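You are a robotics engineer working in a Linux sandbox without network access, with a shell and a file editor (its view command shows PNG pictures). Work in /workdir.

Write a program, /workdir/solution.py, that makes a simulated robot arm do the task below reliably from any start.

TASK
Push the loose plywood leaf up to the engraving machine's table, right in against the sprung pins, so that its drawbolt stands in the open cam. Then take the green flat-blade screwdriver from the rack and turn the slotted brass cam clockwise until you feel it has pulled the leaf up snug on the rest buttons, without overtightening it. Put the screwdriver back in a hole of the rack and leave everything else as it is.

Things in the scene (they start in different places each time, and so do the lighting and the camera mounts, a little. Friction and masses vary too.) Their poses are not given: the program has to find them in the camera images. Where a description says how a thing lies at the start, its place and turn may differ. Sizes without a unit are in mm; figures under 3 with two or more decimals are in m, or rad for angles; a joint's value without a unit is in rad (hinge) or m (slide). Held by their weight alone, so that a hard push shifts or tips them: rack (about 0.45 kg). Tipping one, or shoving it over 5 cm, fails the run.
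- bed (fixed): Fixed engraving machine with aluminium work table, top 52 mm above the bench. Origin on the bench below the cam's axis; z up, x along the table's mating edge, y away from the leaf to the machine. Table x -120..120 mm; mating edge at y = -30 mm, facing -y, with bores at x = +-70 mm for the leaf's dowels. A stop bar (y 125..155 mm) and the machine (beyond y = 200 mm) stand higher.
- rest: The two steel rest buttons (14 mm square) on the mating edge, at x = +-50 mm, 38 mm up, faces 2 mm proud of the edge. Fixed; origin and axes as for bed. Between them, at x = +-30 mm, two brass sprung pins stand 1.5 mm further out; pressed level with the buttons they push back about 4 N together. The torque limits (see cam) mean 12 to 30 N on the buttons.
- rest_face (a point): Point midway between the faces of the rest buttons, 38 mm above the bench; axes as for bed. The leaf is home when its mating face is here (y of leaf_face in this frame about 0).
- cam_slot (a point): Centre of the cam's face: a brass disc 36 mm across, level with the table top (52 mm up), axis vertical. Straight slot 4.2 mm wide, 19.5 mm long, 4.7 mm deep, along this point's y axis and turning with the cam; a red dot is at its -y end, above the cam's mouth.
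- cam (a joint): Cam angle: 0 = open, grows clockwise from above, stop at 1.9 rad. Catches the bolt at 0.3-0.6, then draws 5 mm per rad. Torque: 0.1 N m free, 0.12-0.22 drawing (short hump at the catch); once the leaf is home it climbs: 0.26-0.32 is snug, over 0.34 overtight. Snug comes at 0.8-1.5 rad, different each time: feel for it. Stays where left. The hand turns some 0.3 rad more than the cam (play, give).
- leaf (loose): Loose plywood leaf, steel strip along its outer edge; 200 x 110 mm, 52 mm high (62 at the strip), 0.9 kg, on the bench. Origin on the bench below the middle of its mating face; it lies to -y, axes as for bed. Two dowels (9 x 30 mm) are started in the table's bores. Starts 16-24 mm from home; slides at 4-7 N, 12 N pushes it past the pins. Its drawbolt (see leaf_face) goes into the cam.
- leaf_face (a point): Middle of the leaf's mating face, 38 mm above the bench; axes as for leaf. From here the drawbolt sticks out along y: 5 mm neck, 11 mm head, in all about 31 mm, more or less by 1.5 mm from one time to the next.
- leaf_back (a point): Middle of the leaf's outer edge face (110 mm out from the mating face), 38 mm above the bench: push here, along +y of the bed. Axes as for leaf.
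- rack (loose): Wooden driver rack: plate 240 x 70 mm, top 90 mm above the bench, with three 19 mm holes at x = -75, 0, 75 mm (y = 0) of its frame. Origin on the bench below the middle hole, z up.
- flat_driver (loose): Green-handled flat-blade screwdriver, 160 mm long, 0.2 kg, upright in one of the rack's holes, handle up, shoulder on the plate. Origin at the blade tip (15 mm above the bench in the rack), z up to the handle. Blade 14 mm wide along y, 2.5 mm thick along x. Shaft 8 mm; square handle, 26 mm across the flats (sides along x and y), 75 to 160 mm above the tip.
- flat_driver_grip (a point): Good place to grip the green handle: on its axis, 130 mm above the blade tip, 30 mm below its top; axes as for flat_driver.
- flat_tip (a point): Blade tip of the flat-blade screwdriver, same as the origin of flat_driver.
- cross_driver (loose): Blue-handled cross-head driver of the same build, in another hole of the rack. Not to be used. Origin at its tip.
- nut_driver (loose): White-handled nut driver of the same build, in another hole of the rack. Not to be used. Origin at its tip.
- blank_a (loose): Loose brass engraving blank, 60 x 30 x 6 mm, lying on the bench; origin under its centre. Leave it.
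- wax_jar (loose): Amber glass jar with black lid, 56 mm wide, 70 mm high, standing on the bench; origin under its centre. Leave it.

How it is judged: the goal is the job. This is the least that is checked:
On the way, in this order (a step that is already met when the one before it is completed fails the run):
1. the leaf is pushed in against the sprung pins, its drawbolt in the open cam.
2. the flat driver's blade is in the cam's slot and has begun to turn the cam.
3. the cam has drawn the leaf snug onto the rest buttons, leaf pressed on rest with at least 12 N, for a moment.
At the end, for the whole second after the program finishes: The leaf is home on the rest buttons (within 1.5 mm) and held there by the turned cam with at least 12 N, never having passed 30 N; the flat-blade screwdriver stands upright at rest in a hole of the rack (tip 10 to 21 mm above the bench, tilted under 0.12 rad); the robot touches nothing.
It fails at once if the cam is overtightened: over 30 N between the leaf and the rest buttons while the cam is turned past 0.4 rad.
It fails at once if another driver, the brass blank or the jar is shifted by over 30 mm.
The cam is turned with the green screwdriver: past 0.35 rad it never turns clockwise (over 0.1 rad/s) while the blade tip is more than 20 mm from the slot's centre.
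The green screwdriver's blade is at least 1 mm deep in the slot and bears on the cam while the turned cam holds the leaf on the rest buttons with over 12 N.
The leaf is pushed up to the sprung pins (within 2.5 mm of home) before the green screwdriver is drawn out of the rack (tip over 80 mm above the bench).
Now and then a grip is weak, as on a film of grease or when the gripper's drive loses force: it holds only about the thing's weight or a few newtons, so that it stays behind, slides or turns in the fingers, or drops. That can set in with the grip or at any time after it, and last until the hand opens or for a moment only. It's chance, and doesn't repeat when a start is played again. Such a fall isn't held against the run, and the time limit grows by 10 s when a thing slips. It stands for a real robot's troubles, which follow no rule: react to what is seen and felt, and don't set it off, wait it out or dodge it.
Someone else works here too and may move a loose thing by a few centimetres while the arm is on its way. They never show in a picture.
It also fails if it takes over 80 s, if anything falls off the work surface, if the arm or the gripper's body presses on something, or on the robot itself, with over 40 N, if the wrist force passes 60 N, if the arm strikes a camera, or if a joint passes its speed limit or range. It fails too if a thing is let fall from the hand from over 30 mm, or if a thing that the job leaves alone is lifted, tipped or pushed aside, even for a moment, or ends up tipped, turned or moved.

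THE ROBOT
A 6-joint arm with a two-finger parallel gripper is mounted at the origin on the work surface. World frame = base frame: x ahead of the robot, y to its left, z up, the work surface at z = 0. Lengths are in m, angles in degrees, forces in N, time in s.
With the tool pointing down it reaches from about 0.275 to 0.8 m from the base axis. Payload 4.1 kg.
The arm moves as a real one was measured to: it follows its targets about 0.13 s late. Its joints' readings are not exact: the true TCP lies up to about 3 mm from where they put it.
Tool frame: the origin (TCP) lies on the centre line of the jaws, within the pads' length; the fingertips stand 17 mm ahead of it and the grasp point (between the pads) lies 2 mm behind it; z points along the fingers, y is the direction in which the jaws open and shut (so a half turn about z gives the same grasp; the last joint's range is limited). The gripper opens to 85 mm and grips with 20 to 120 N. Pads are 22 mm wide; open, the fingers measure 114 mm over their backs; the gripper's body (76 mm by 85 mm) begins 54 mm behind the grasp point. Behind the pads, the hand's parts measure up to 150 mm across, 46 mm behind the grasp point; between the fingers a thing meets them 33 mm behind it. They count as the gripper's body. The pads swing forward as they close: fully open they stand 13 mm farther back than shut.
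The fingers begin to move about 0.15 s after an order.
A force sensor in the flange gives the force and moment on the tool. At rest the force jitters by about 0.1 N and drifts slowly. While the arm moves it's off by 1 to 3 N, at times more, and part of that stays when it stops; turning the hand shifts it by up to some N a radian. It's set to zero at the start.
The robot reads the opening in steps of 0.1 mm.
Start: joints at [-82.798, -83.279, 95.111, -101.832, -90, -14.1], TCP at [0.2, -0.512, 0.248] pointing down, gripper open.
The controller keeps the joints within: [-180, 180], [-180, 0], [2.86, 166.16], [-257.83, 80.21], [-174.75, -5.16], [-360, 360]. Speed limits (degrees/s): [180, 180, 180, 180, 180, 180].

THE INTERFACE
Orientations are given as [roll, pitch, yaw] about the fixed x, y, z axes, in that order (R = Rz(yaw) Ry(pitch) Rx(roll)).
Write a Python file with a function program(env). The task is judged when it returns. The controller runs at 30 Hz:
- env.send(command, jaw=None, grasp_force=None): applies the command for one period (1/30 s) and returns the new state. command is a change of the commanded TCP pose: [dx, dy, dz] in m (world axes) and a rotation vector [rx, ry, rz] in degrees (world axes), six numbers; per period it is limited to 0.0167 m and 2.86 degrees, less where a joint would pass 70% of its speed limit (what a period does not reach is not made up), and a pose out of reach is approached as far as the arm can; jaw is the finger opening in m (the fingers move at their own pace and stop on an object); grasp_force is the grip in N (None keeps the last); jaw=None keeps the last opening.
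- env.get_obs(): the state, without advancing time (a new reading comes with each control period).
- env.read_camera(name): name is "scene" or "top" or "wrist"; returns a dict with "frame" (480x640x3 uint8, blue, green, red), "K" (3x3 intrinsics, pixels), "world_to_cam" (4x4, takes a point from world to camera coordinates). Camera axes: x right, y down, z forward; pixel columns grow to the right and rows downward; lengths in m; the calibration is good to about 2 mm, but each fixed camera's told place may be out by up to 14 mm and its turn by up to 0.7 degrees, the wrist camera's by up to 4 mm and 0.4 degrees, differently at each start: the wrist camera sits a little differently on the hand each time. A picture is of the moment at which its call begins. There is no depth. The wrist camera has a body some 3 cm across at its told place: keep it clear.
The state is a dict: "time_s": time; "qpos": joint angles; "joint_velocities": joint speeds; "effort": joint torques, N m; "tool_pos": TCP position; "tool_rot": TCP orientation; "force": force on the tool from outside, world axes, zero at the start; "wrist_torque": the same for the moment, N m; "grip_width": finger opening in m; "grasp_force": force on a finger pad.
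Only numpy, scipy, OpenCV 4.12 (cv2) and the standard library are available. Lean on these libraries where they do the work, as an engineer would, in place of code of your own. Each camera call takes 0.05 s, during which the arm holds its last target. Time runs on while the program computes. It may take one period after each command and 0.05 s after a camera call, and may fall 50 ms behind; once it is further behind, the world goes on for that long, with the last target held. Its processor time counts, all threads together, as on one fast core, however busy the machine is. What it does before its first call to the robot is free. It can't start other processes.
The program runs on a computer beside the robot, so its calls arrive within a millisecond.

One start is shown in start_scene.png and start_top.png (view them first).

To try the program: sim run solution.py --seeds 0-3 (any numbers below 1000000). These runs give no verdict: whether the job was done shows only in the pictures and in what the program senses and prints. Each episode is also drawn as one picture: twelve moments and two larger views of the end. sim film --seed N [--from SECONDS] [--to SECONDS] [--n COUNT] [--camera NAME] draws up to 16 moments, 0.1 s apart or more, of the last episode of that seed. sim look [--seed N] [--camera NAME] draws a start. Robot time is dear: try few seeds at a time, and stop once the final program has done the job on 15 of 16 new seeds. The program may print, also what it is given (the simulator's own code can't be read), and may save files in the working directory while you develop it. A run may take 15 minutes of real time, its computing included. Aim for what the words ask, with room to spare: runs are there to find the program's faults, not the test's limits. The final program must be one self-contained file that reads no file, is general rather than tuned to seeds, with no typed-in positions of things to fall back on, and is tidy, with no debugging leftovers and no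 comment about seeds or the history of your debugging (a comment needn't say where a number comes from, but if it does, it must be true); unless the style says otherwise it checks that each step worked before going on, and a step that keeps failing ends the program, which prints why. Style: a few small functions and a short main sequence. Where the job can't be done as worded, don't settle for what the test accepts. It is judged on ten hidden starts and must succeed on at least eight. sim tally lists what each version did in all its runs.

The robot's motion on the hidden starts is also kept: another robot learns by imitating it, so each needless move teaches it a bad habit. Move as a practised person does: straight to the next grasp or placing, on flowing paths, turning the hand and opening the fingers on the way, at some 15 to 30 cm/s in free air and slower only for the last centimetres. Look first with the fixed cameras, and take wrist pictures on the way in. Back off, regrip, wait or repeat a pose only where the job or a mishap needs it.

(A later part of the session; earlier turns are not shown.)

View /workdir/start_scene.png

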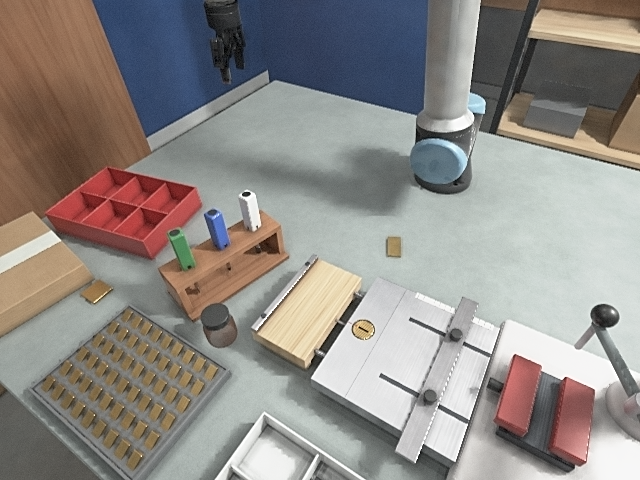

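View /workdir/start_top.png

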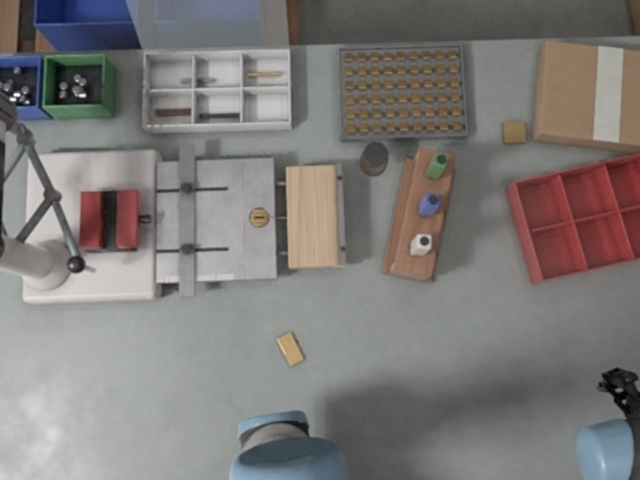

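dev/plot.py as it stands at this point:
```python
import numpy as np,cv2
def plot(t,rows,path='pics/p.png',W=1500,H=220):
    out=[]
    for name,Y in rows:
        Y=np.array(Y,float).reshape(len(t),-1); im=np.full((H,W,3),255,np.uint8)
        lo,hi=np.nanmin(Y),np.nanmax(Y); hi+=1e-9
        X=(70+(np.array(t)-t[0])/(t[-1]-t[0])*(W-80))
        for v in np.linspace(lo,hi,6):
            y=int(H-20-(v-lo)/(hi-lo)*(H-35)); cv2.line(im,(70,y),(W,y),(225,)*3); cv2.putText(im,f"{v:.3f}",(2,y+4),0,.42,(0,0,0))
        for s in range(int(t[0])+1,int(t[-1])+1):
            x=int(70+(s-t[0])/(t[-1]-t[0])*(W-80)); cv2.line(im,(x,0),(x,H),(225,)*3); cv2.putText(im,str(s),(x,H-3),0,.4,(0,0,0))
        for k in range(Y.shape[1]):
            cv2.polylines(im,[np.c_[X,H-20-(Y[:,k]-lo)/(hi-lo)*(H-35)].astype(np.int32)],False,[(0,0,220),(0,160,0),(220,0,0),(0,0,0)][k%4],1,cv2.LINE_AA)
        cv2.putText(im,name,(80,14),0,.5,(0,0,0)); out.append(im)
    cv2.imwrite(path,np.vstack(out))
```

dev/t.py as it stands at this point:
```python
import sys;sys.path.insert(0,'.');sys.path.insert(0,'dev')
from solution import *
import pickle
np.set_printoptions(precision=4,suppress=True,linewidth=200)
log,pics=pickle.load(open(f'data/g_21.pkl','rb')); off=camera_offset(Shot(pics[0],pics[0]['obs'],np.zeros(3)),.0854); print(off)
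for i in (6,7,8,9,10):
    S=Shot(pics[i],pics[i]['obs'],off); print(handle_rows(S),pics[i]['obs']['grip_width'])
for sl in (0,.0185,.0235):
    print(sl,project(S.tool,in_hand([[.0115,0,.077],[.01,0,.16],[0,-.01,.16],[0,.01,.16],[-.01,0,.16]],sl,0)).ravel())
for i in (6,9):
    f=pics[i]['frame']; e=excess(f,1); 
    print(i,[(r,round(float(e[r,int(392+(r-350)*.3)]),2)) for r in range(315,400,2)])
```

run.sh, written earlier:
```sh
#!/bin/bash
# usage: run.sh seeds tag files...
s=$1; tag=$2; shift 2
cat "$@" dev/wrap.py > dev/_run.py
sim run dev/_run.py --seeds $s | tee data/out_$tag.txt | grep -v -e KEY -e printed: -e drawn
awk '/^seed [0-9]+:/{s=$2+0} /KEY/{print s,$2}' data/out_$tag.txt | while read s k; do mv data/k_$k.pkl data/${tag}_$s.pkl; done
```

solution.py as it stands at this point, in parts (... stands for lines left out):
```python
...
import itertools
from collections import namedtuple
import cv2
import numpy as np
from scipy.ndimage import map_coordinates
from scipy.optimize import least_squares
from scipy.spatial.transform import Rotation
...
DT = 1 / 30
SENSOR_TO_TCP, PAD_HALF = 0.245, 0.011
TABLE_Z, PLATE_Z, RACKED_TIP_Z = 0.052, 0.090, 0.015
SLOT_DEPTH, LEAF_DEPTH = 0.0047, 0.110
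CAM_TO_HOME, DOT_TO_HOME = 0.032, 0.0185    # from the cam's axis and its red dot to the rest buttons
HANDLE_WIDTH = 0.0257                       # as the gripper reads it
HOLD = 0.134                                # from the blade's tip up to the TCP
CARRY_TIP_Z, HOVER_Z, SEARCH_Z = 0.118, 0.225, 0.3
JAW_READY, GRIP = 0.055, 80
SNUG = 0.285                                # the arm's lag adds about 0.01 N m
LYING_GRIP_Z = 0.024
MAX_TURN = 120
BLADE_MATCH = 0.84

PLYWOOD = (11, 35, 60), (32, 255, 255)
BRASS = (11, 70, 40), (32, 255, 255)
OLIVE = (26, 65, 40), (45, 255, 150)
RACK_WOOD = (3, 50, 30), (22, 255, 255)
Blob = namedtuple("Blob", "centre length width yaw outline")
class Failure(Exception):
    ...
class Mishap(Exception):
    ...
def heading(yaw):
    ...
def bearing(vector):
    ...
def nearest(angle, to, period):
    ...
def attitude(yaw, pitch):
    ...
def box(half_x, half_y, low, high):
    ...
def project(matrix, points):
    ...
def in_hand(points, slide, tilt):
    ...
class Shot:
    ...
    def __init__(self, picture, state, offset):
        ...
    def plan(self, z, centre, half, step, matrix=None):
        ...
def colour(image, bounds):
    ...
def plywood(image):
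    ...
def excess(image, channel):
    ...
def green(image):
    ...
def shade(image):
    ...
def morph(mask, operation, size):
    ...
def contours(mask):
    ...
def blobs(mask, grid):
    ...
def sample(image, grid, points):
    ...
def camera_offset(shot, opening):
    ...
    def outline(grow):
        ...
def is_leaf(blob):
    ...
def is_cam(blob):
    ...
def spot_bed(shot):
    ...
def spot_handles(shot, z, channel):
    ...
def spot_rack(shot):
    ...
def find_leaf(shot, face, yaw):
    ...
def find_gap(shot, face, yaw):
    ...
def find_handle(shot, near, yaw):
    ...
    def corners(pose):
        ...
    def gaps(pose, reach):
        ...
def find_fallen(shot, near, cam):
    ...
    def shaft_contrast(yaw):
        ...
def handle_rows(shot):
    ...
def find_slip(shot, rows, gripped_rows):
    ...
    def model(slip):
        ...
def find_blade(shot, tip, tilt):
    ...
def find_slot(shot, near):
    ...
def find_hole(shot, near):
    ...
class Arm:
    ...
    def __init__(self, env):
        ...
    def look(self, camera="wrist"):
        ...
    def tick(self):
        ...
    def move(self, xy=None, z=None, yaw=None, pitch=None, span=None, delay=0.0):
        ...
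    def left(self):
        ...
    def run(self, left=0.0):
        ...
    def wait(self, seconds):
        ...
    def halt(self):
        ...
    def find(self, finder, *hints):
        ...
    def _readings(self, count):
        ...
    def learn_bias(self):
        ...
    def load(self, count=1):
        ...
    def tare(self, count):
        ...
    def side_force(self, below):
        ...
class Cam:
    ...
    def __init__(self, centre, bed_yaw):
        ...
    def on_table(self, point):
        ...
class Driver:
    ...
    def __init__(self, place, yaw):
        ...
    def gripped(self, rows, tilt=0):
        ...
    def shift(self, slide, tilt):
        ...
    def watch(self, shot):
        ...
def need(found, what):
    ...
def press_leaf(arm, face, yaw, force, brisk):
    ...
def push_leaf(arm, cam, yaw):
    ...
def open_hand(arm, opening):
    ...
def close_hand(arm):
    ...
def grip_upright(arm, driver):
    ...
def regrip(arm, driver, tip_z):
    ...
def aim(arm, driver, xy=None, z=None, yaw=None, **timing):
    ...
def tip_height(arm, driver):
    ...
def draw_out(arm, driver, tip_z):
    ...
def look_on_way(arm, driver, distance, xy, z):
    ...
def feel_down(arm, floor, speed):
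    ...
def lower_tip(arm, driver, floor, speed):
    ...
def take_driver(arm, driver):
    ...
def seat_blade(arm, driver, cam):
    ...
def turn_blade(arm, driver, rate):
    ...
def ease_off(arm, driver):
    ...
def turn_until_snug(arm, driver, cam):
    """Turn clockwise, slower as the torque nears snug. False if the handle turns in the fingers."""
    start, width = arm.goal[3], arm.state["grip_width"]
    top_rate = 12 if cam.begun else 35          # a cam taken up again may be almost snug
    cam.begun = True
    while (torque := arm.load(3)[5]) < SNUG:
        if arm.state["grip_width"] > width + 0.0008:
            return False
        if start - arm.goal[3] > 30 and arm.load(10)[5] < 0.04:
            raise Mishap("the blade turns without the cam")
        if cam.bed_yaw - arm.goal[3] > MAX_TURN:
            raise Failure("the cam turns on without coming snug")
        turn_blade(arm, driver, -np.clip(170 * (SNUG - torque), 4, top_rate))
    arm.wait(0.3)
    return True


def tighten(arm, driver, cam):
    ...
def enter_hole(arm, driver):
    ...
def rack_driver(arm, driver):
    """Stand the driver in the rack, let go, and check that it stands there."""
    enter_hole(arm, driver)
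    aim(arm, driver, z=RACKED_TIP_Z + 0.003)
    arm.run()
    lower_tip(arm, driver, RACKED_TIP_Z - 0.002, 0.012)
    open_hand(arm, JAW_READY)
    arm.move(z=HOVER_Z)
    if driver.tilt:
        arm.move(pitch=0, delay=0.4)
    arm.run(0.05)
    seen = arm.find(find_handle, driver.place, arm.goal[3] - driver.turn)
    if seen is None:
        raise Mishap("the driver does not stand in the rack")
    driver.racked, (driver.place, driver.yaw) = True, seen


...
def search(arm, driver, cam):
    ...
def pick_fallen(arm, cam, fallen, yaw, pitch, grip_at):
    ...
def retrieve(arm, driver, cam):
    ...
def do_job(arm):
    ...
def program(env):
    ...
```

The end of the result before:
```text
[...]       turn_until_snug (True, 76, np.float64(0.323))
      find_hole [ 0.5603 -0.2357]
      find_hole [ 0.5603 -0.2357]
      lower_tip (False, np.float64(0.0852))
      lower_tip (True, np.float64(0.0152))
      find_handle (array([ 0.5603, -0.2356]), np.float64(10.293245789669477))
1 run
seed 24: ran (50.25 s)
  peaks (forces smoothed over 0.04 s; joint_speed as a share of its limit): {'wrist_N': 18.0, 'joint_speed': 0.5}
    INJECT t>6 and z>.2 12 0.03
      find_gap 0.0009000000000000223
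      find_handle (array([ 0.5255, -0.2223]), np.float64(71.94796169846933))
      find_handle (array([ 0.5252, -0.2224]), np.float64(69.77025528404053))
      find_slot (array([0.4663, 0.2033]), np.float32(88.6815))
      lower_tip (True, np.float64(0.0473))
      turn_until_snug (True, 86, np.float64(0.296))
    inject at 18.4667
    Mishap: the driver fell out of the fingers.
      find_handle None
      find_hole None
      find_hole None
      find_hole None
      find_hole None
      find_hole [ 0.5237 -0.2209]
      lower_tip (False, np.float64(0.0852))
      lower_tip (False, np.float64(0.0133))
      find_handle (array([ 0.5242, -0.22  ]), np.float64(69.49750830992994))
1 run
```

```bash
cd /workdir; cat > dev/tq.py <<'E'
import sys;sys.path.insert(0,'.');sys.path.insert(0,'dev')
from solution import *
from plot import plot
import pickle,glob
rows=[]
for f in sys.argv[1:]:
    log,pics=pickle.load(open(f,'rb'))
    g=lambda k:np.array([l[k] for l in log]); t=g('time_s'); Tz=g('wrist_torque')[:,2]; yaw=g('tool_rot')[:,2]; z=g('tool_pos')[:,2]
    B=np.c_[np.ones(len(t)),heading(yaw).T]; n=np.argmax(z<.056); c=np.linalg.lstsq(B[:n],Tz[:n],rcond=None)[0]; r=Tz-B@c
    sm=np.convolve(r,np.ones(7)/7,'same'); m=(abs(z-.19)<.02)&(g('tool_pos')[:,1]>-.05)&(g('grip_width')<.03); k=np.argmax(sm*m)
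    j=k+np.argmax(z[k:]>z[k]+.013); s=slice(k-140,k+60)
    print(f,'peak %.3f zero after %.3f true %.3f'%(sm[k],r[j:j+30].mean(),sm[k]-r[j:j+30].mean()))
    rows.append((f,np.c_[r[s],(yaw[s]-yaw[k]).clip(0,35)/100]))
if len(rows)<8: plot(np.arange(200)/30,rows,H=230)
E
python3 dev/tq.py data/g_2[1-4].pkl data/f_18.pkl data/g_20.pkl
```

View /workdir/pics/p.png

```text
data/g_21.pkl peak 0.285 zero after -0.020 true 0.305
data/g_22.pkl peak 0.285 zero after -0.005 true 0.291
data/g_23.pkl peak 0.325 zero after -0.012 true 0.336
data/g_24.pkl peak 0.302 zero after -0.018 true 0.320
data/f_18.pkl peak 0.286 zero after -0.013 true 0.300
data/g_20.pkl peak 0.297 zero after 0.008 true 0.289
```

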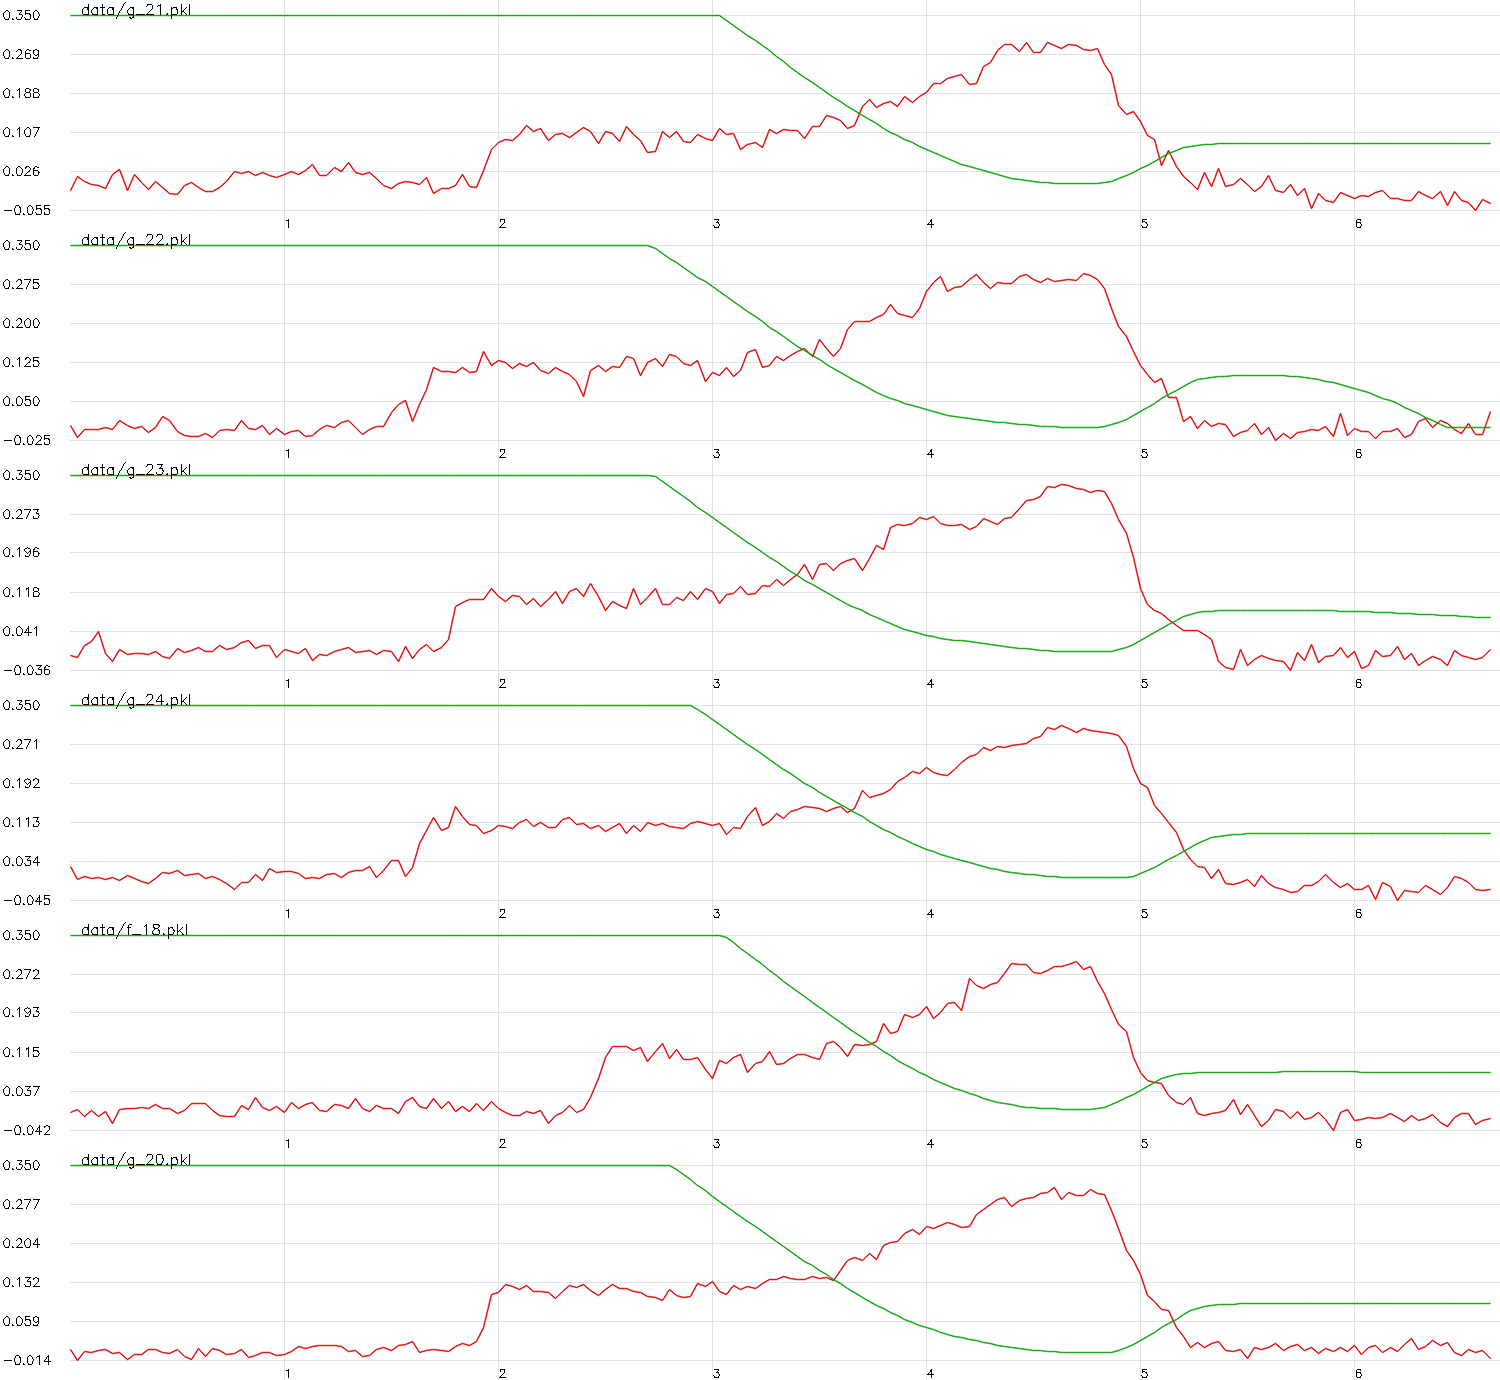

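```bash
cd /workdir; python3 - <<'E'
exec(open('dev/ed.py').read())
sub("-np.clip(170 * (SNUG - torque), 4, top_rate))","-min(top_rate, np.interp(torque, [0.12, 0.19, 0.235, SNUG], [35, 14, 4.5, 2])))")
sub("SNUG = 0.285                                # the arm's lag adds about 0.01 N m","SNUG = 0.284                                # a little under mid-range, as the arm stops late")
sub("arm.goal[3] - driver.turn)","nearest(arm.goal[3] + driver.turn, driver.yaw, 180))")
sub("top_rate = 12 if","top_rate = 10 if")
sub("    arm.wait(0.3)\n    return True","    arm.wait(0.25)\n    return True")
save()
E
sed -n 1,330p solution.py; awk 'length>120' solution.py
```

```bash
cd /workdir; dev/run.sh 100-107 h solution.py dev/trace.py | sed 's/np.float[36][24]//g; s/array//g' | grep -v 'find_blade (0\.[0-7]'; python3 dev/tq.py data/h_*.pkl
```

```text
"""Push the leaf home, draw it snug with the flat screwdriver, and rack the driver again.

Units are m, s, N, N m and degrees. A hand pose is [x, y, z, yaw, pitch], pitch 0 pointing down.
"""
import itertools
from collections import namedtuple

import cv2
import numpy as np
from scipy.ndimage import map_coordinates
from scipy.optimize import least_squares
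from scipy.spatial.transform import Rotation

cv2.setNumThreads(1)

DT = 1 / 30
SENSOR_TO_TCP, PAD_HALF = 0.245, 0.011
TABLE_Z, PLATE_Z, RACKED_TIP_Z = 0.052, 0.090, 0.015
SLOT_DEPTH, LEAF_DEPTH = 0.0047, 0.110
CAM_TO_HOME, DOT_TO_HOME = 0.032, 0.0185    # from the cam's axis and its red dot to the rest buttons
HANDLE_WIDTH = 0.0257                       # as the gripper reads it
HOLD = 0.134                                # from the blade's tip up to the TCP
CARRY_TIP_Z, HOVER_Z, SEARCH_Z = 0.118, 0.225, 0.3
JAW_READY, GRIP = 0.055, 80
SNUG = 0.284                                # a little under mid-range, as the arm stops late
LYING_GRIP_Z = 0.024
MAX_TURN = 120
BLADE_MATCH = 0.84

PLYWOOD = (11, 35, 60), (32, 255, 255)
BRASS = (11, 70, 40), (32, 255, 255)
OLIVE = (26, 65, 40), (45, 255, 150)
RACK_WOOD = (3, 50, 30), (22, 255, 255)

Blob = namedtuple("Blob", "centre length width yaw outline")


class Failure(Exception):
    """The job cannot go on."""


class Mishap(Exception):
    """A step with the driver went wrong; it may work after a fresh grip."""


# ---------------------------------------------------------------- geometry

def heading(yaw):
    return np.array([np.cos(np.radians(yaw)), np.sin(np.radians(yaw))])


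def bearing(vector):
    return np.degrees(np.arctan2(vector[1], vector[0]))


def nearest(angle, to, period):
    return to + (angle - to + period / 2) % period - period / 2


def attitude(yaw, pitch):
    return Rotation.from_euler("xyz", [180, pitch, yaw], degrees=True)


def box(half_x, half_y, low, high):
    return np.array(list(itertools.product((-half_x, half_x), (-half_y, half_y), (low, high))))


def project(matrix, points):
    rays = points @ matrix[:, :3].T + matrix[:, 3]
    return rays[..., :2] / rays[..., 2:]


def in_hand(points, slide, tilt):
    """Points of the driver in tool axes, once it has slid and tilted between the pads."""
    return Rotation.from_euler("y", 180 + tilt, degrees=True).apply(np.subtract(points, [0, 0, HOLD + slide]))


# ---------------------------------------------------------------- vision

class Shot:
    """A picture with its projections from world axes and from tool axes."""

    def __init__(self, picture, state, offset):
        tool = np.eye(4)
        tool[:3, :3] = Rotation.from_euler("xyz", state["tool_rot"], degrees=True).as_matrix()
        tool[:3, 3] = state["tool_pos"]
        view = picture["world_to_cam"][:3].copy()
        view[:, 3] += view[:, :3] @ tool[:3, :3] @ offset
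        self.frame = picture["frame"]
        self.focal = picture["K"][0, 0]
        self.world = picture["K"] @ view
        self.tool = self.world @ tool

    def plan(self, z, centre, half, step, matrix=None):
        """The plane at z, drawn to scale, and the map from its pixels to x, y."""
        grid = np.array([[step, 0, centre[0] - half], [0, step, centre[1] - half], [0, 0, z], [0, 0, 1]])
        size = round(2 * half / step)
        image = cv2.warpPerspective(self.frame, (self.world if matrix is None else matrix) @ grid, (size, size),
                                    flags=cv2.INTER_LINEAR | cv2.WARP_INVERSE_MAP)
        return image, grid[:2]


def colour(image, bounds):
    return cv2.inRange(cv2.cvtColor(image, cv2.COLOR_BGR2HSV), *bounds)


def plywood(image):
    """The lit top of the leaf, without the brownish shadow in front of it."""
    mask = colour(image, PLYWOOD)
    level = np.percentile(image[..., 2][mask > 0], 70) if mask.any() else 255
    return mask * (image[..., 2] > 0.68 * level)


def excess(image, channel):
    """How far one colour channel stands above both the others, as a share of its own level."""
    others = list(cv2.split(image))
    chosen = others.pop(channel)
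    return cv2.subtract(chosen, cv2.max(*others)) / (chosen + np.float32(30))


def green(image):
    """The green handle, also where its glossy side mirrors wood and looks olive."""
    return cv2.medianBlur(np.uint8(255) * (excess(image, 1) > 0.065) | colour(image, OLIVE), 3)


def shade(image):
    return cv2.GaussianBlur(np.log(cv2.cvtColor(image, cv2.COLOR_BGR2GRAY) + np.float32(15)), (0, 0), 0.9)


def morph(mask, operation, size):
    return cv2.morphologyEx(mask, operation, np.ones((size, size), np.uint8))


def contours(mask):
    return [c[:, 0] for c in cv2.findContours(mask, cv2.RETR_EXTERNAL, cv2.CHAIN_APPROX_NONE)[0] if len(c) > 20]


def blobs(mask, grid):
    step = grid[0, 0]
    for outline in contours(mask):
        centre, (a, b), yaw = cv2.minAreaRect(outline)
        yield Blob(grid @ [*centre, 1], max(a, b) * step, min(a, b) * step, yaw + 90 * (a < b),
                   outline * step + grid[:, 2])


def sample(image, grid, points):
    u, v = np.moveaxis((points - grid[:, 2]) / grid[0, 0], -1, 0)
    return map_coordinates(image, [v, u], order=1, mode="nearest")


def camera_offset(shot, opening):
    """The wrist camera's mounting error, from where it sees the tips of the open pads."""
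    def outline(grow):
        inner = [(x, s * (opening / 2 - grow), 0.004) for s in (-1, 1) for x in np.linspace(-0.007, 0.006, 6)]
        front = [(0.0095 + grow, s * (opening / 2 + y), 0.004) for s in (-1, 1) for y in np.linspace(0.001, 0.006, 6)]
        return inner + front

    image, points, best = shade(shot.frame), np.array([outline(-0.0005), outline(0.0005)]), np.zeros(3)
    for reach, count in ((0.006, 13), (0.001, 9)):
        shifts = best + np.array(list(itertools.product(np.linspace(-reach, reach, count), repeat=3)))
        pixels = project(shot.tool, points + shifts[:, None, None])
        seen = map_coordinates(image, [pixels[..., 1], pixels[..., 0]], order=1)
        best = shifts[np.sqrt(np.clip(seen[:, 1] - seen[:, 0], 0, None)).mean(1).argmax()]
    return best


def is_leaf(blob):
    return abs(blob.length - 0.203) < 0.016 and abs(blob.width - 0.1) < 0.016


def is_cam(blob):
    return 0.029 < blob.width and blob.length < 0.044


def spot_bed(shot):
    """Rough place of the cam and direction of the bed's y axis, from the top camera."""
    image, grid = shot.plan(TABLE_Z, (0.5, 0), 0.55, 0.002)
    leaves, cams = blobs(morph(plywood(image), cv2.MORPH_OPEN, 3), grid), blobs(colour(image, PLYWOOD), grid)
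    for leaf, cam in itertools.product(filter(is_leaf, leaves), filter(is_cam, cams)):
        if abs(np.linalg.norm(cam.centre - leaf.centre) - 0.09) < 0.03:
            return cam.centre, nearest(leaf.yaw + 90, bearing(cam.centre - leaf.centre), 180)
    return None


def spot_handles(shot, z, channel):
    """Rough places of the green (1) or blue (0) things of a handle's size, from a fixed camera."""
    image, grid = shot.plan(z, (0.5, 0), 0.55, 0.002)
    mask = morph(np.uint8(excess(image, channel) > 0.075), cv2.MORPH_CLOSE, 3)
    return [b.centre for b in blobs(mask, grid) if b.length < 0.12 and 0.015 < b.width < 0.06]


def spot_rack(shot):
    """Rough place of the green handle and direction across the rack, from the top camera."""
    for flat, cross in itertools.product(spot_handles(shot, 0.14, 1), spot_handles(shot, 0.14, 0)):
        on_wood = colour(shot.plan(0.14, flat, 0.04, 0.002)[0], RACK_WOOD).mean() > 60
        if on_wood and 0.05 < np.linalg.norm(cross - flat) < 0.18:
            return flat, bearing(cross - flat) + 90
    return None


def find_leaf(shot, face, yaw):
    """Middle of the leaf's mating face and the direction it faces."""
    image, grid = shot.plan(TABLE_Z, face - 0.05 * heading(yaw), 0.17, 0.001)
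    for leaf in filter(is_leaf, blobs(morph(plywood(image), cv2.MORPH_OPEN, 7), grid)):
        if project(shot.world, np.insert(leaf.outline, 2, TABLE_Z, axis=1))[:, 1].min() > 3:
            yaw = nearest(leaf.yaw + 90, yaw, 180)
            return leaf.centre + heading(yaw) * leaf.width / 2, yaw
    return None


def find_gap(shot, face, yaw):
    """How far the leaf's mating face is from home, measured from the red dot on the open cam."""
    image, grid = shot.plan(TABLE_Z, face, 0.045, 0.0004)
    _, redness, _, dot = cv2.minMaxLoc(cv2.GaussianBlur(cv2.subtract(image[..., 2], image[..., 1]), (0, 0), 4))
    dot = grid @ [*dot, 1]
    if redness < 38 or project(shot.world, np.r_[dot, TABLE_Z])[1] < 4:
        return None
    back = np.arange(0.012, 0.045, 0.0002)
    points = dot + np.linspace(-0.02, 0.02, 21)[:, None, None] * heading(yaw + 90) - back[:, None] * heading(yaw)
    wood = sample(image[..., 2] * (colour(image, PLYWOOD) > 0), grid, points).mean(0)
    return back[np.argmax(wood > 0.75 * wood.max())] - DOT_TO_HOME


def find_handle(shot, near, yaw):
    """Place and turn of the green handle standing in the rack, by fitting its rounded outline."""
    core, radius, normals = box(0.0083, 0.0083, 0.080, 0.155), 0.0047, heading(np.arange(0, 360, 6))

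    def corners(pose):
        return Rotation.from_euler("z", pose[2], degrees=True).apply(core) + [*pose[:2], RACKED_TIP_Z]

    def gaps(pose, reach):
        points = corners(pose)
        rounding = radius * shot.focal / (points @ shot.world[2, :3] + shot.world[2, 3])
        return (project(shot.world, points) @ normals + rounding[:, None]).max(0) - reach

    for outline in contours(green(shot.frame)):
        if cv2.contourArea(outline) < 600:
            continue
        pose = [*near, yaw]
        for loss in ("soft_l1", "cauchy"):
            fit = least_squares(gaps, pose, args=[(outline @ normals).max(0)], loss=loss,
                                x_scale=[0.01, 0.01, 5], max_nfev=25, ftol=1e-3)
            pose = fit.x
        if np.median(abs(fit.fun)) < 1.8 and np.linalg.norm(pose[:2] - near) < 0.1:
            return pose[:2], nearest(pose[2], yaw, 90)
    return None


def find_fallen(shot, near, cam):
    """A lying driver: its handle's shoulder, where its blade points, and the height of what it lies on."""
    for floor in (TABLE_Z, 0):
        image, grid = shot.plan(floor + 0.02, near, 0.3, 0.001)
        handle = next((b for b in blobs(green(image), grid) if 0.045 < b.length < 0.11 and 0.018 < b.width < 0.045), None)
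        if handle is not None and (floor == 0 or cam.on_table(handle.centre)):
            break
    else:
        return None

    def shaft_contrast(yaw):
        along = handle.centre + (handle.length / 2 + np.linspace(0.005, 0.065, 30))[:, None] * heading(yaw)
        points = along + np.arange(-0.012, 0.0121, 0.001)[:, None, None] * heading(yaw + 90)
        profile = np.median(sample(shade(image), grid, points), axis=1)
        return abs(profile[6:-6] - (profile[0] + profile[-1]) / 2).mean()

    yaw = max((handle.yaw, handle.yaw + 180), key=shaft_contrast)
    return handle.centre + heading(yaw) * handle.length / 2, yaw, floor


def handle_rows(shot):
    """Picture rows of the held handle's lower end and of the front of its black cap."""
    low, cap = project(shot.tool, in_hand([[0, 0, 0.075], [0, 0, 0.16]], 0, 0))
    rows = np.arange(int(low[1]) - 70, int(cap[1]) + 45)
    columns = low[0] + (rows - low[1]) * (cap[0] - low[0]) / (cap[1] - low[1])
    band = excess(shot.frame[rows[:, None], columns.astype(int)[:, None] + np.arange(-20, 21)], 1)
    middle = np.minimum(band[:, 17:24].mean(1), 0.25)
    fall = np.correlate(middle, np.r_[np.full(6, 1 / 6), np.full(16, -1 / 16)])
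    if fall.max() < 0.1:
        return None
    return np.array([rows[np.argmax((band > 0.065).sum(1) > 5)], rows[fall.argmax() + 6]], float)


def find_slip(shot, rows, gripped_rows):
    """How far the driver has slid and tilted in the fingers since the picture taken at the grip."""
    def model(slip):
        return project(shot.tool, in_hand([[-0.0115, 0, 0.077], [-0.0095, 0, 0.16]], *slip))[:, 1]

    return least_squares(lambda slip: model(slip) - model((0, 0)) - (rows - gripped_rows), [0, 0], x_scale=[0.001, 1]).x


def find_blade(shot, tip, tilt):
    """Match the blade's outline against a plain background: score, tip in tool axes, blade's turn."""
    step = 0.0002
    image, grid = shot.plan(tip[2], tip[:2] - [0.004, 0], 0.02, step, shot.tool)
    steel = np.linalg.norm(image - np.median(image, axis=0), axis=2)
    steel = np.minimum(steel / (np.percentile(steel, 95) + 1), 1).astype(np.float32)
    to_plan = np.linalg.solve(shot.tool @ np.vstack([grid, [0, 0, tip[2]], [0, 0, 1]]), shot.tool)
    shaft = [[*(0.004 * heading(a)), z] for a in range(0, 360, 30) for z in (0.014, 0.075)]
    matches = []
    for turn, blade in ((0, box(0.007, 0.00125, 0, 0.014)), (90, box(0.00125, 0.007, 0, 0.014))):
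        model = np.zeros(steel.shape, np.uint8)
        for part in (blade, shaft):
            corners = project(to_plan, tip + in_hand(part, -HOLD, tilt))
            cv2.fillConvexPoly(model, cv2.convexHull((corners * 16).astype(np.int32)), 255, cv2.LINE_AA, 4)
        template = cv2.GaussianBlur(model.astype(np.float32), (0, 0), 3)[55:145, 70:170]
        _, score, _, (u, v) = cv2.minMaxLoc(cv2.matchTemplate(steel[35:165, 45:195], template, cv2.TM_CCOEFF_NORMED))
        matches.append((score, tip + [(u - 25) * step, (v - 20) * step, 0], turn))
    return max(matches, key=lambda match: match[0])


def find_slot(shot, near):
    """Centre and direction of the cam's slot."""
    image, grid = shot.plan(TABLE_Z, near, 0.06, 0.0004)
    for cam in filter(is_cam, blobs(morph(colour(image, BRASS), cv2.MORPH_CLOSE, 5), grid)):
        face, fine = shot.plan(TABLE_Z, cam.centre, 0.015, 0.0002)
        red, disc = face[..., 2], cv2.circle(np.zeros(face.shape[:2], np.uint8), (75, 75), 65, 1, -1)
        dark = disc * (red < np.percentile(red[disc > 0], [3, 55]).mean())
        for slot in blobs(morph(dark, cv2.MORPH_OPEN, 5), fine):
            if 0.016 < slot.length < 0.024 and slot.width < 0.006:
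                line = cv2.fitLine(slot.outline.astype(np.float32), cv2.DIST_L2, 0, 0, 0).ravel()
                return slot.outline.mean(0), bearing(line)
    return None


def find_hole(shot, near):
    """Centre of the rack's empty hole: the best ring of edges with wood all round it."""
    image, grid = shot.plan(PLATE_Z, near, 0.075, 0.0005)
    gx, gy = (cv2.Scharr(shade(image), -1, *axis, scale=1 / 32) for axis in ((1, 0), (0, 1)))
    strength = gx * gx + gy * gy + 0.012 ** 2
    v, u = np.mgrid[-30:31, -30:31]
    radius, angle = np.hypot(u, v), np.arctan2(v, u)
        handle = next((b for b in blobs(green(image), grid) if 0.045 < b.length < 0.11 and 0.018 < b.width < 0.045), None)
```

```text
seed 100: ran (25.18 s)
  peaks (forces smoothed over 0.04 s; joint_speed as a share of its limit): {'wrist_N': 16.19, 'joint_speed': 0.24}
      find_gap 0.0009000000000000223
      find_handle (([ 0.5011, -0.3092]), (91.27649987014257))
      find_handle (([ 0.5012, -0.3067]), (92.95659194967195))
      find_blade (0.98, ([-0.    ,  0.0004,  0.134 ]), 0)
      find_slot (([0.5849, 0.1467]), (78.44222))
      lower_tip (True, (0.0475))
      turn_until_snug (True, 66, (0.284))
      find_blade (0.92, ([0.0004, 0.0006, 0.134 ]), 0)
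      find_hole [ 0.5007 -0.3092]
      find_blade (0.88, ([-0.    ,  0.0006,  0.134 ]), 0)
      find_hole [ 0.5012 -0.3072]
      lower_tip (False, (0.0853))
      lower_tip (True, (0.0152))
      find_handle (([ 0.5005, -0.3072]), (178.98655851567247))
seed 101: ran (25.17 s)
  peaks (forces smoothed over 0.04 s; joint_speed as a share of its limit): {'wrist_N': 16.18, 'joint_speed': 0.26}
      find_gap 0.000300000000000019
      find_handle (([ 0.3593, -0.3284]), (70.5697380525441))
      find_handle (([ 0.3591, -0.328 ]), (70.68916377461811))
      find_slot (([0.5692, 0.1184]), (89.48491))
      lower_tip (True, (0.0477))
      turn_until_snug (True, 66, (0.293))
      find_blade (0.93, ([-0.    ,  0.0004,  0.134 ]), 0)
      find_hole [ 0.3606 -0.3275]
      find_hole [ 0.3596 -0.3275]
      lower_tip (False, (0.0853))
      lower_tip (True, (0.0153))
      find_handle (([ 0.3593, -0.3271]), (-15.29839670686404))
seed 102: ran (24.95 s)
  peaks (forces smoothed over 0.04 s; joint_speed as a share of its limit): {'wrist_N': 17.65, 'joint_speed': 0.3}
      find_gap 0.0005000000000000178
      find_handle (([ 0.577 , -0.2027]), (85.88140199134966))
      find_handle (([ 0.5771, -0.2029]), (83.026098632047))
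      find_blade (0.97, ([0.0002, 0.0002, 0.134 ]), 0)
      find_slot (([0.4432, 0.0792]), (82.45419))
      lower_tip (True, (0.0523))
    The blade missed the slot: looking again.
      find_slip [0.0049 0.0874]
      find_slot (([0.4432, 0.0794]), (82.14253))
      lower_tip (True, (0.0474))
      turn_until_snug (True, 68, (0.289))
      find_hole [ 0.5781 -0.2019]
      find_hole [ 0.5771 -0.2034]
      lower_tip (False, (0.0853))
      lower_tip (True, (0.0157))
      find_handle (([ 0.5772, -0.2037]), (26.077195164042806))
seed 103: ran (26.72 s)
  peaks (forces smoothed over 0.04 s; joint_speed as a share of its limit): {'wrist_N': 15.29, 'joint_speed': 0.31}
      find_gap 0.001100000000000021
      find_handle (([ 0.5444, -0.3385]), (93.5597627775146))
      find_handle (([ 0.5442, -0.339 ]), (94.21569276734624))
      find_blade (0.89, ([-0.0004,  0.    ,  0.134 ]), 0)
      find_slot (([0.4611, 0.0276]), (-84.0899))
      lower_tip (True, (0.0527))
    The blade missed the slot: looking again.
      find_slip [0.0075 0.2086]
      find_slot (([0.4612, 0.0278]), (-83.2267))
      lower_tip (True, (0.0466))
      turn_until_snug (True, 72, (0.296))
      find_blade (0.93, ([-0.0005,  0.0002,  0.1415]), 0)
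      find_hole [ 0.5442 -0.3385]
      find_hole [ 0.5442 -0.338 ]
      lower_tip (False, (0.0852))
      lower_tip (True, (0.0148))
      find_handle (([ 0.5448, -0.3376]), (21.707696519775737))
seed 104: ran (27.7 s)
  peaks (forces smoothed over 0.04 s; joint_speed as a share of its limit): {'wrist_N': 17.15, 'joint_speed': 0.26}
      find_gap 0.0005000000000000178
      find_handle (([ 0.3923, -0.3988]), (97.98318321472391))
      find_handle (([ 0.3917, -0.3989]), (94.39417219549563))
      find_blade (0.95, ([-0.    ,  0.0002,  0.134 ]), 0)
      find_slot (([0.5848, 0.151 ]), (79.80987))
      lower_tip (True, (0.0475))
      turn_until_snug (True, 87, (0.286))
      find_blade (0.92, ([-0.    ,  0.0006,  0.134 ]), 0)
      find_hole [ 0.3937 -0.3989]
      find_blade (0.88, ([-0.0004,  0.0006,  0.134 ]), 0)
      find_hole [ 0.3927 -0.3989]
      lower_tip (False, (0.0853))
      lower_tip (True, (0.0152))
      find_handle (([ 0.3929, -0.3989]), (171.45820447051437))
seed 105: ran (24.07 s)
  peaks (forces smoothed over 0.04 s; joint_speed as a share of its limit): {'wrist_N': 16.35, 'joint_speed': 0.24}
      find_gap 0.0005000000000000178
      find_handle (([ 0.5372, -0.1917]), (82.27233087249309))
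      find_handle (([ 0.5364, -0.1905]), (83.29832281665625))
      find_blade (0.98, ([ 0.0006, -0.0004,  0.134 ]), 0)
      find_slot (([0.5079, 0.1861]), (88.64037))
      lower_tip (True, (0.0473))
      turn_until_snug (True, 67, (0.298))
      find_blade (0.91, ([ 0.0008, -0.0002,  0.134 ]), 0)
      find_hole [ 0.5379 -0.19  ]
      find_blade (0.9, ([-0.   ,  0.   ,  0.134]), 0)
      find_hole [ 0.5369 -0.189 ]
      lower_tip (False, (0.0853))
      lower_tip (True, (0.0152))
      find_handle (([ 0.5365, -0.1896]), (13.090007405259861))
seed 106: ran (25.13 s)
  peaks (forces smoothed over 0.04 s; joint_speed as a share of its limit): {'wrist_N': 14.76, 'joint_speed': 0.22}
      find_gap 0.0005000000000000178
      find_handle (([ 0.5095, -0.251 ]), (75.86636124560796))
      find_handle (([ 0.5093, -0.2505]), (76.76162684764846))
      find_blade (0.96, ([-0.0006, -0.0004,  0.134 ]), 0)
      find_slot (([0.606 , 0.1492]), (87.86966))
      lower_tip (True, (0.0476))
      turn_until_snug (True, 61, (0.299))
      find_blade (0.92, ([-0.    , -0.0002,  0.134 ]), 0)
      find_hole [ 0.5108 -0.249 ]
      find_blade (0.84, ([-0.001,  0.   ,  0.134]), 0)
      find_hole [ 0.5093 -0.25  ]
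      lower_tip (False, (0.0853))
      lower_tip (True, (0.0153))
      find_handle (([ 0.5099, -0.2504]), (-3.8257296109993604))
seed 107: ran (26.85 s)
  peaks (forces smoothed over 0.04 s; joint_speed as a share of its limit): {'wrist_N': 15.56, 'joint_speed': 0.27}
      find_gap 0.0009000000000000223
      find_handle (([ 0.5064, -0.2886]), (73.00483598707164))
      find_handle (([ 0.5064, -0.2888]), (71.57671036948125))
      find_blade (0.89, ([-0.    , -0.0002,  0.134 ]), 0)
      find_slot (([0.5574, 0.1222]), (-83.656006))
      lower_tip (True, (0.0519))
    The blade missed the slot: looking again.
      find_slot (([0.5576, 0.1219]), (-84.58939))
      lower_tip (True, (0.0474))
      turn_until_snug (True, 83, (0.282))
      find_blade (0.95, ([0.0002, 0.    , 0.134 ]), 0)
      find_hole [ 0.5084 -0.2873]
      find_hole [ 0.5074 -0.2873]
      lower_tip (False, (0.0853))
      lower_tip (True, (0.0152))
      find_handle (([ 0.5067, -0.2874]), (3.098357908989172))
8 run
data/h_100.pkl peak 0.289 zero after -0.000 true 0.289
data/h_101.pkl peak 0.295 zero after 0.019 true 0.275
data/h_102.pkl peak 0.289 zero after 0.002 true 0.287
data/h_103.pkl peak 0.299 zero after 0.024 true 0.275
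data/h_104.pkl peak 0.286 zero after -0.004 true 0.290
data/h_105.pkl peak 0.298 zero after 0.035 true 0.262
data/h_106.pkl peak 0.299 zero after -0.007 true 0.305
data/h_107.pkl peak 0.284 zero after 0.009 true 0.275
```

```bash
cd /workdir; cat > dev/t.py <<'E'
import sys;sys.path.insert(0,'.');sys.path.insert(0,'dev')
from solution import *
from plot import plot
import pickle,glob
ims=[]
for s in (105,103,101,102,107):
    log,pics=pickle.load(open(f'data/h_{s}.pkl','rb'))
    g=lambda k:np.array([l[k] for l in log]); t=g('time_s'); Tz=g('wrist_torque')[:,2]; yaw=g('tool_rot')[:,2]; z=g('tool_pos')[:,2]
    B=np.c_[np.ones(len(t)),heading(yaw).T]; n=np.argmax(z<.056); c=np.linalg.lstsq(B[:n],Tz[:n],rcond=None)[0]; r=Tz-B@c
    rows=[(f'{s} resid, yaw',np.c_[r.clip(-.06,.14),yaw/1000])]
    if s in (103,102,107):
        rows+=[('grip force/20, Fz, w',np.c_[g('grasp_force')/20,g('force')[:,2],(g('grip_width')*1e3-25).clip(-2,2)*2])]
        off=camera_offset(Shot(pics[0],pics[0]['obs'],np.zeros(3)),.0854)
        print(s,off,[(round(p['obs']['time_s'],1),*handle_rows(Shot(p,p['obs'],off)).tolist()) for p in pics[6:14]])
    plot(t,rows,W=1900,H=200); ims.append(cv2.imread('pics/p.png'))
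cv2.imwrite('pics/p.png',np.vstack(ims))
E
python3 dev/t.py
```

View /workdir/pics/p.png

```text
103 [-0.0015  0.001   0.    ] [(9.7, 258.0, 357.0), (10.0, 258.0, 357.0), (12.1, 258.0, 357.0), (14.0, 253.0, 344.0), (20.1, 253.0, 344.0), (21.5, 253.0, 344.0), (22.0, 254.0, 344.0), (25.2, 227.0, 275.0)]
102 [ 0.00175 -0.00125  0.00325] [(9.0, 250.0, 340.0), (9.3, 250.0, 340.0), (11.1, 250.0, 340.0), (13.1, 247.0, 332.0), (18.7, 248.0, 333.0), (19.8, 247.0, 333.0), (20.3, 248.0, 333.0), (23.4, 224.0, 267.0)]
107 [0.      0.00025 0.0015 ] [(9.7, 255.0, 350.0), (10.1, 255.0, 350.0), (12.3, 254.0, 350.0), (14.3, 254.0, 350.0), (20.1, 256.0, 351.0), (21.6, 256.0, 351.0), (22.1, 256.0, 351.0), (25.4, 228.0, 274.0)]
```

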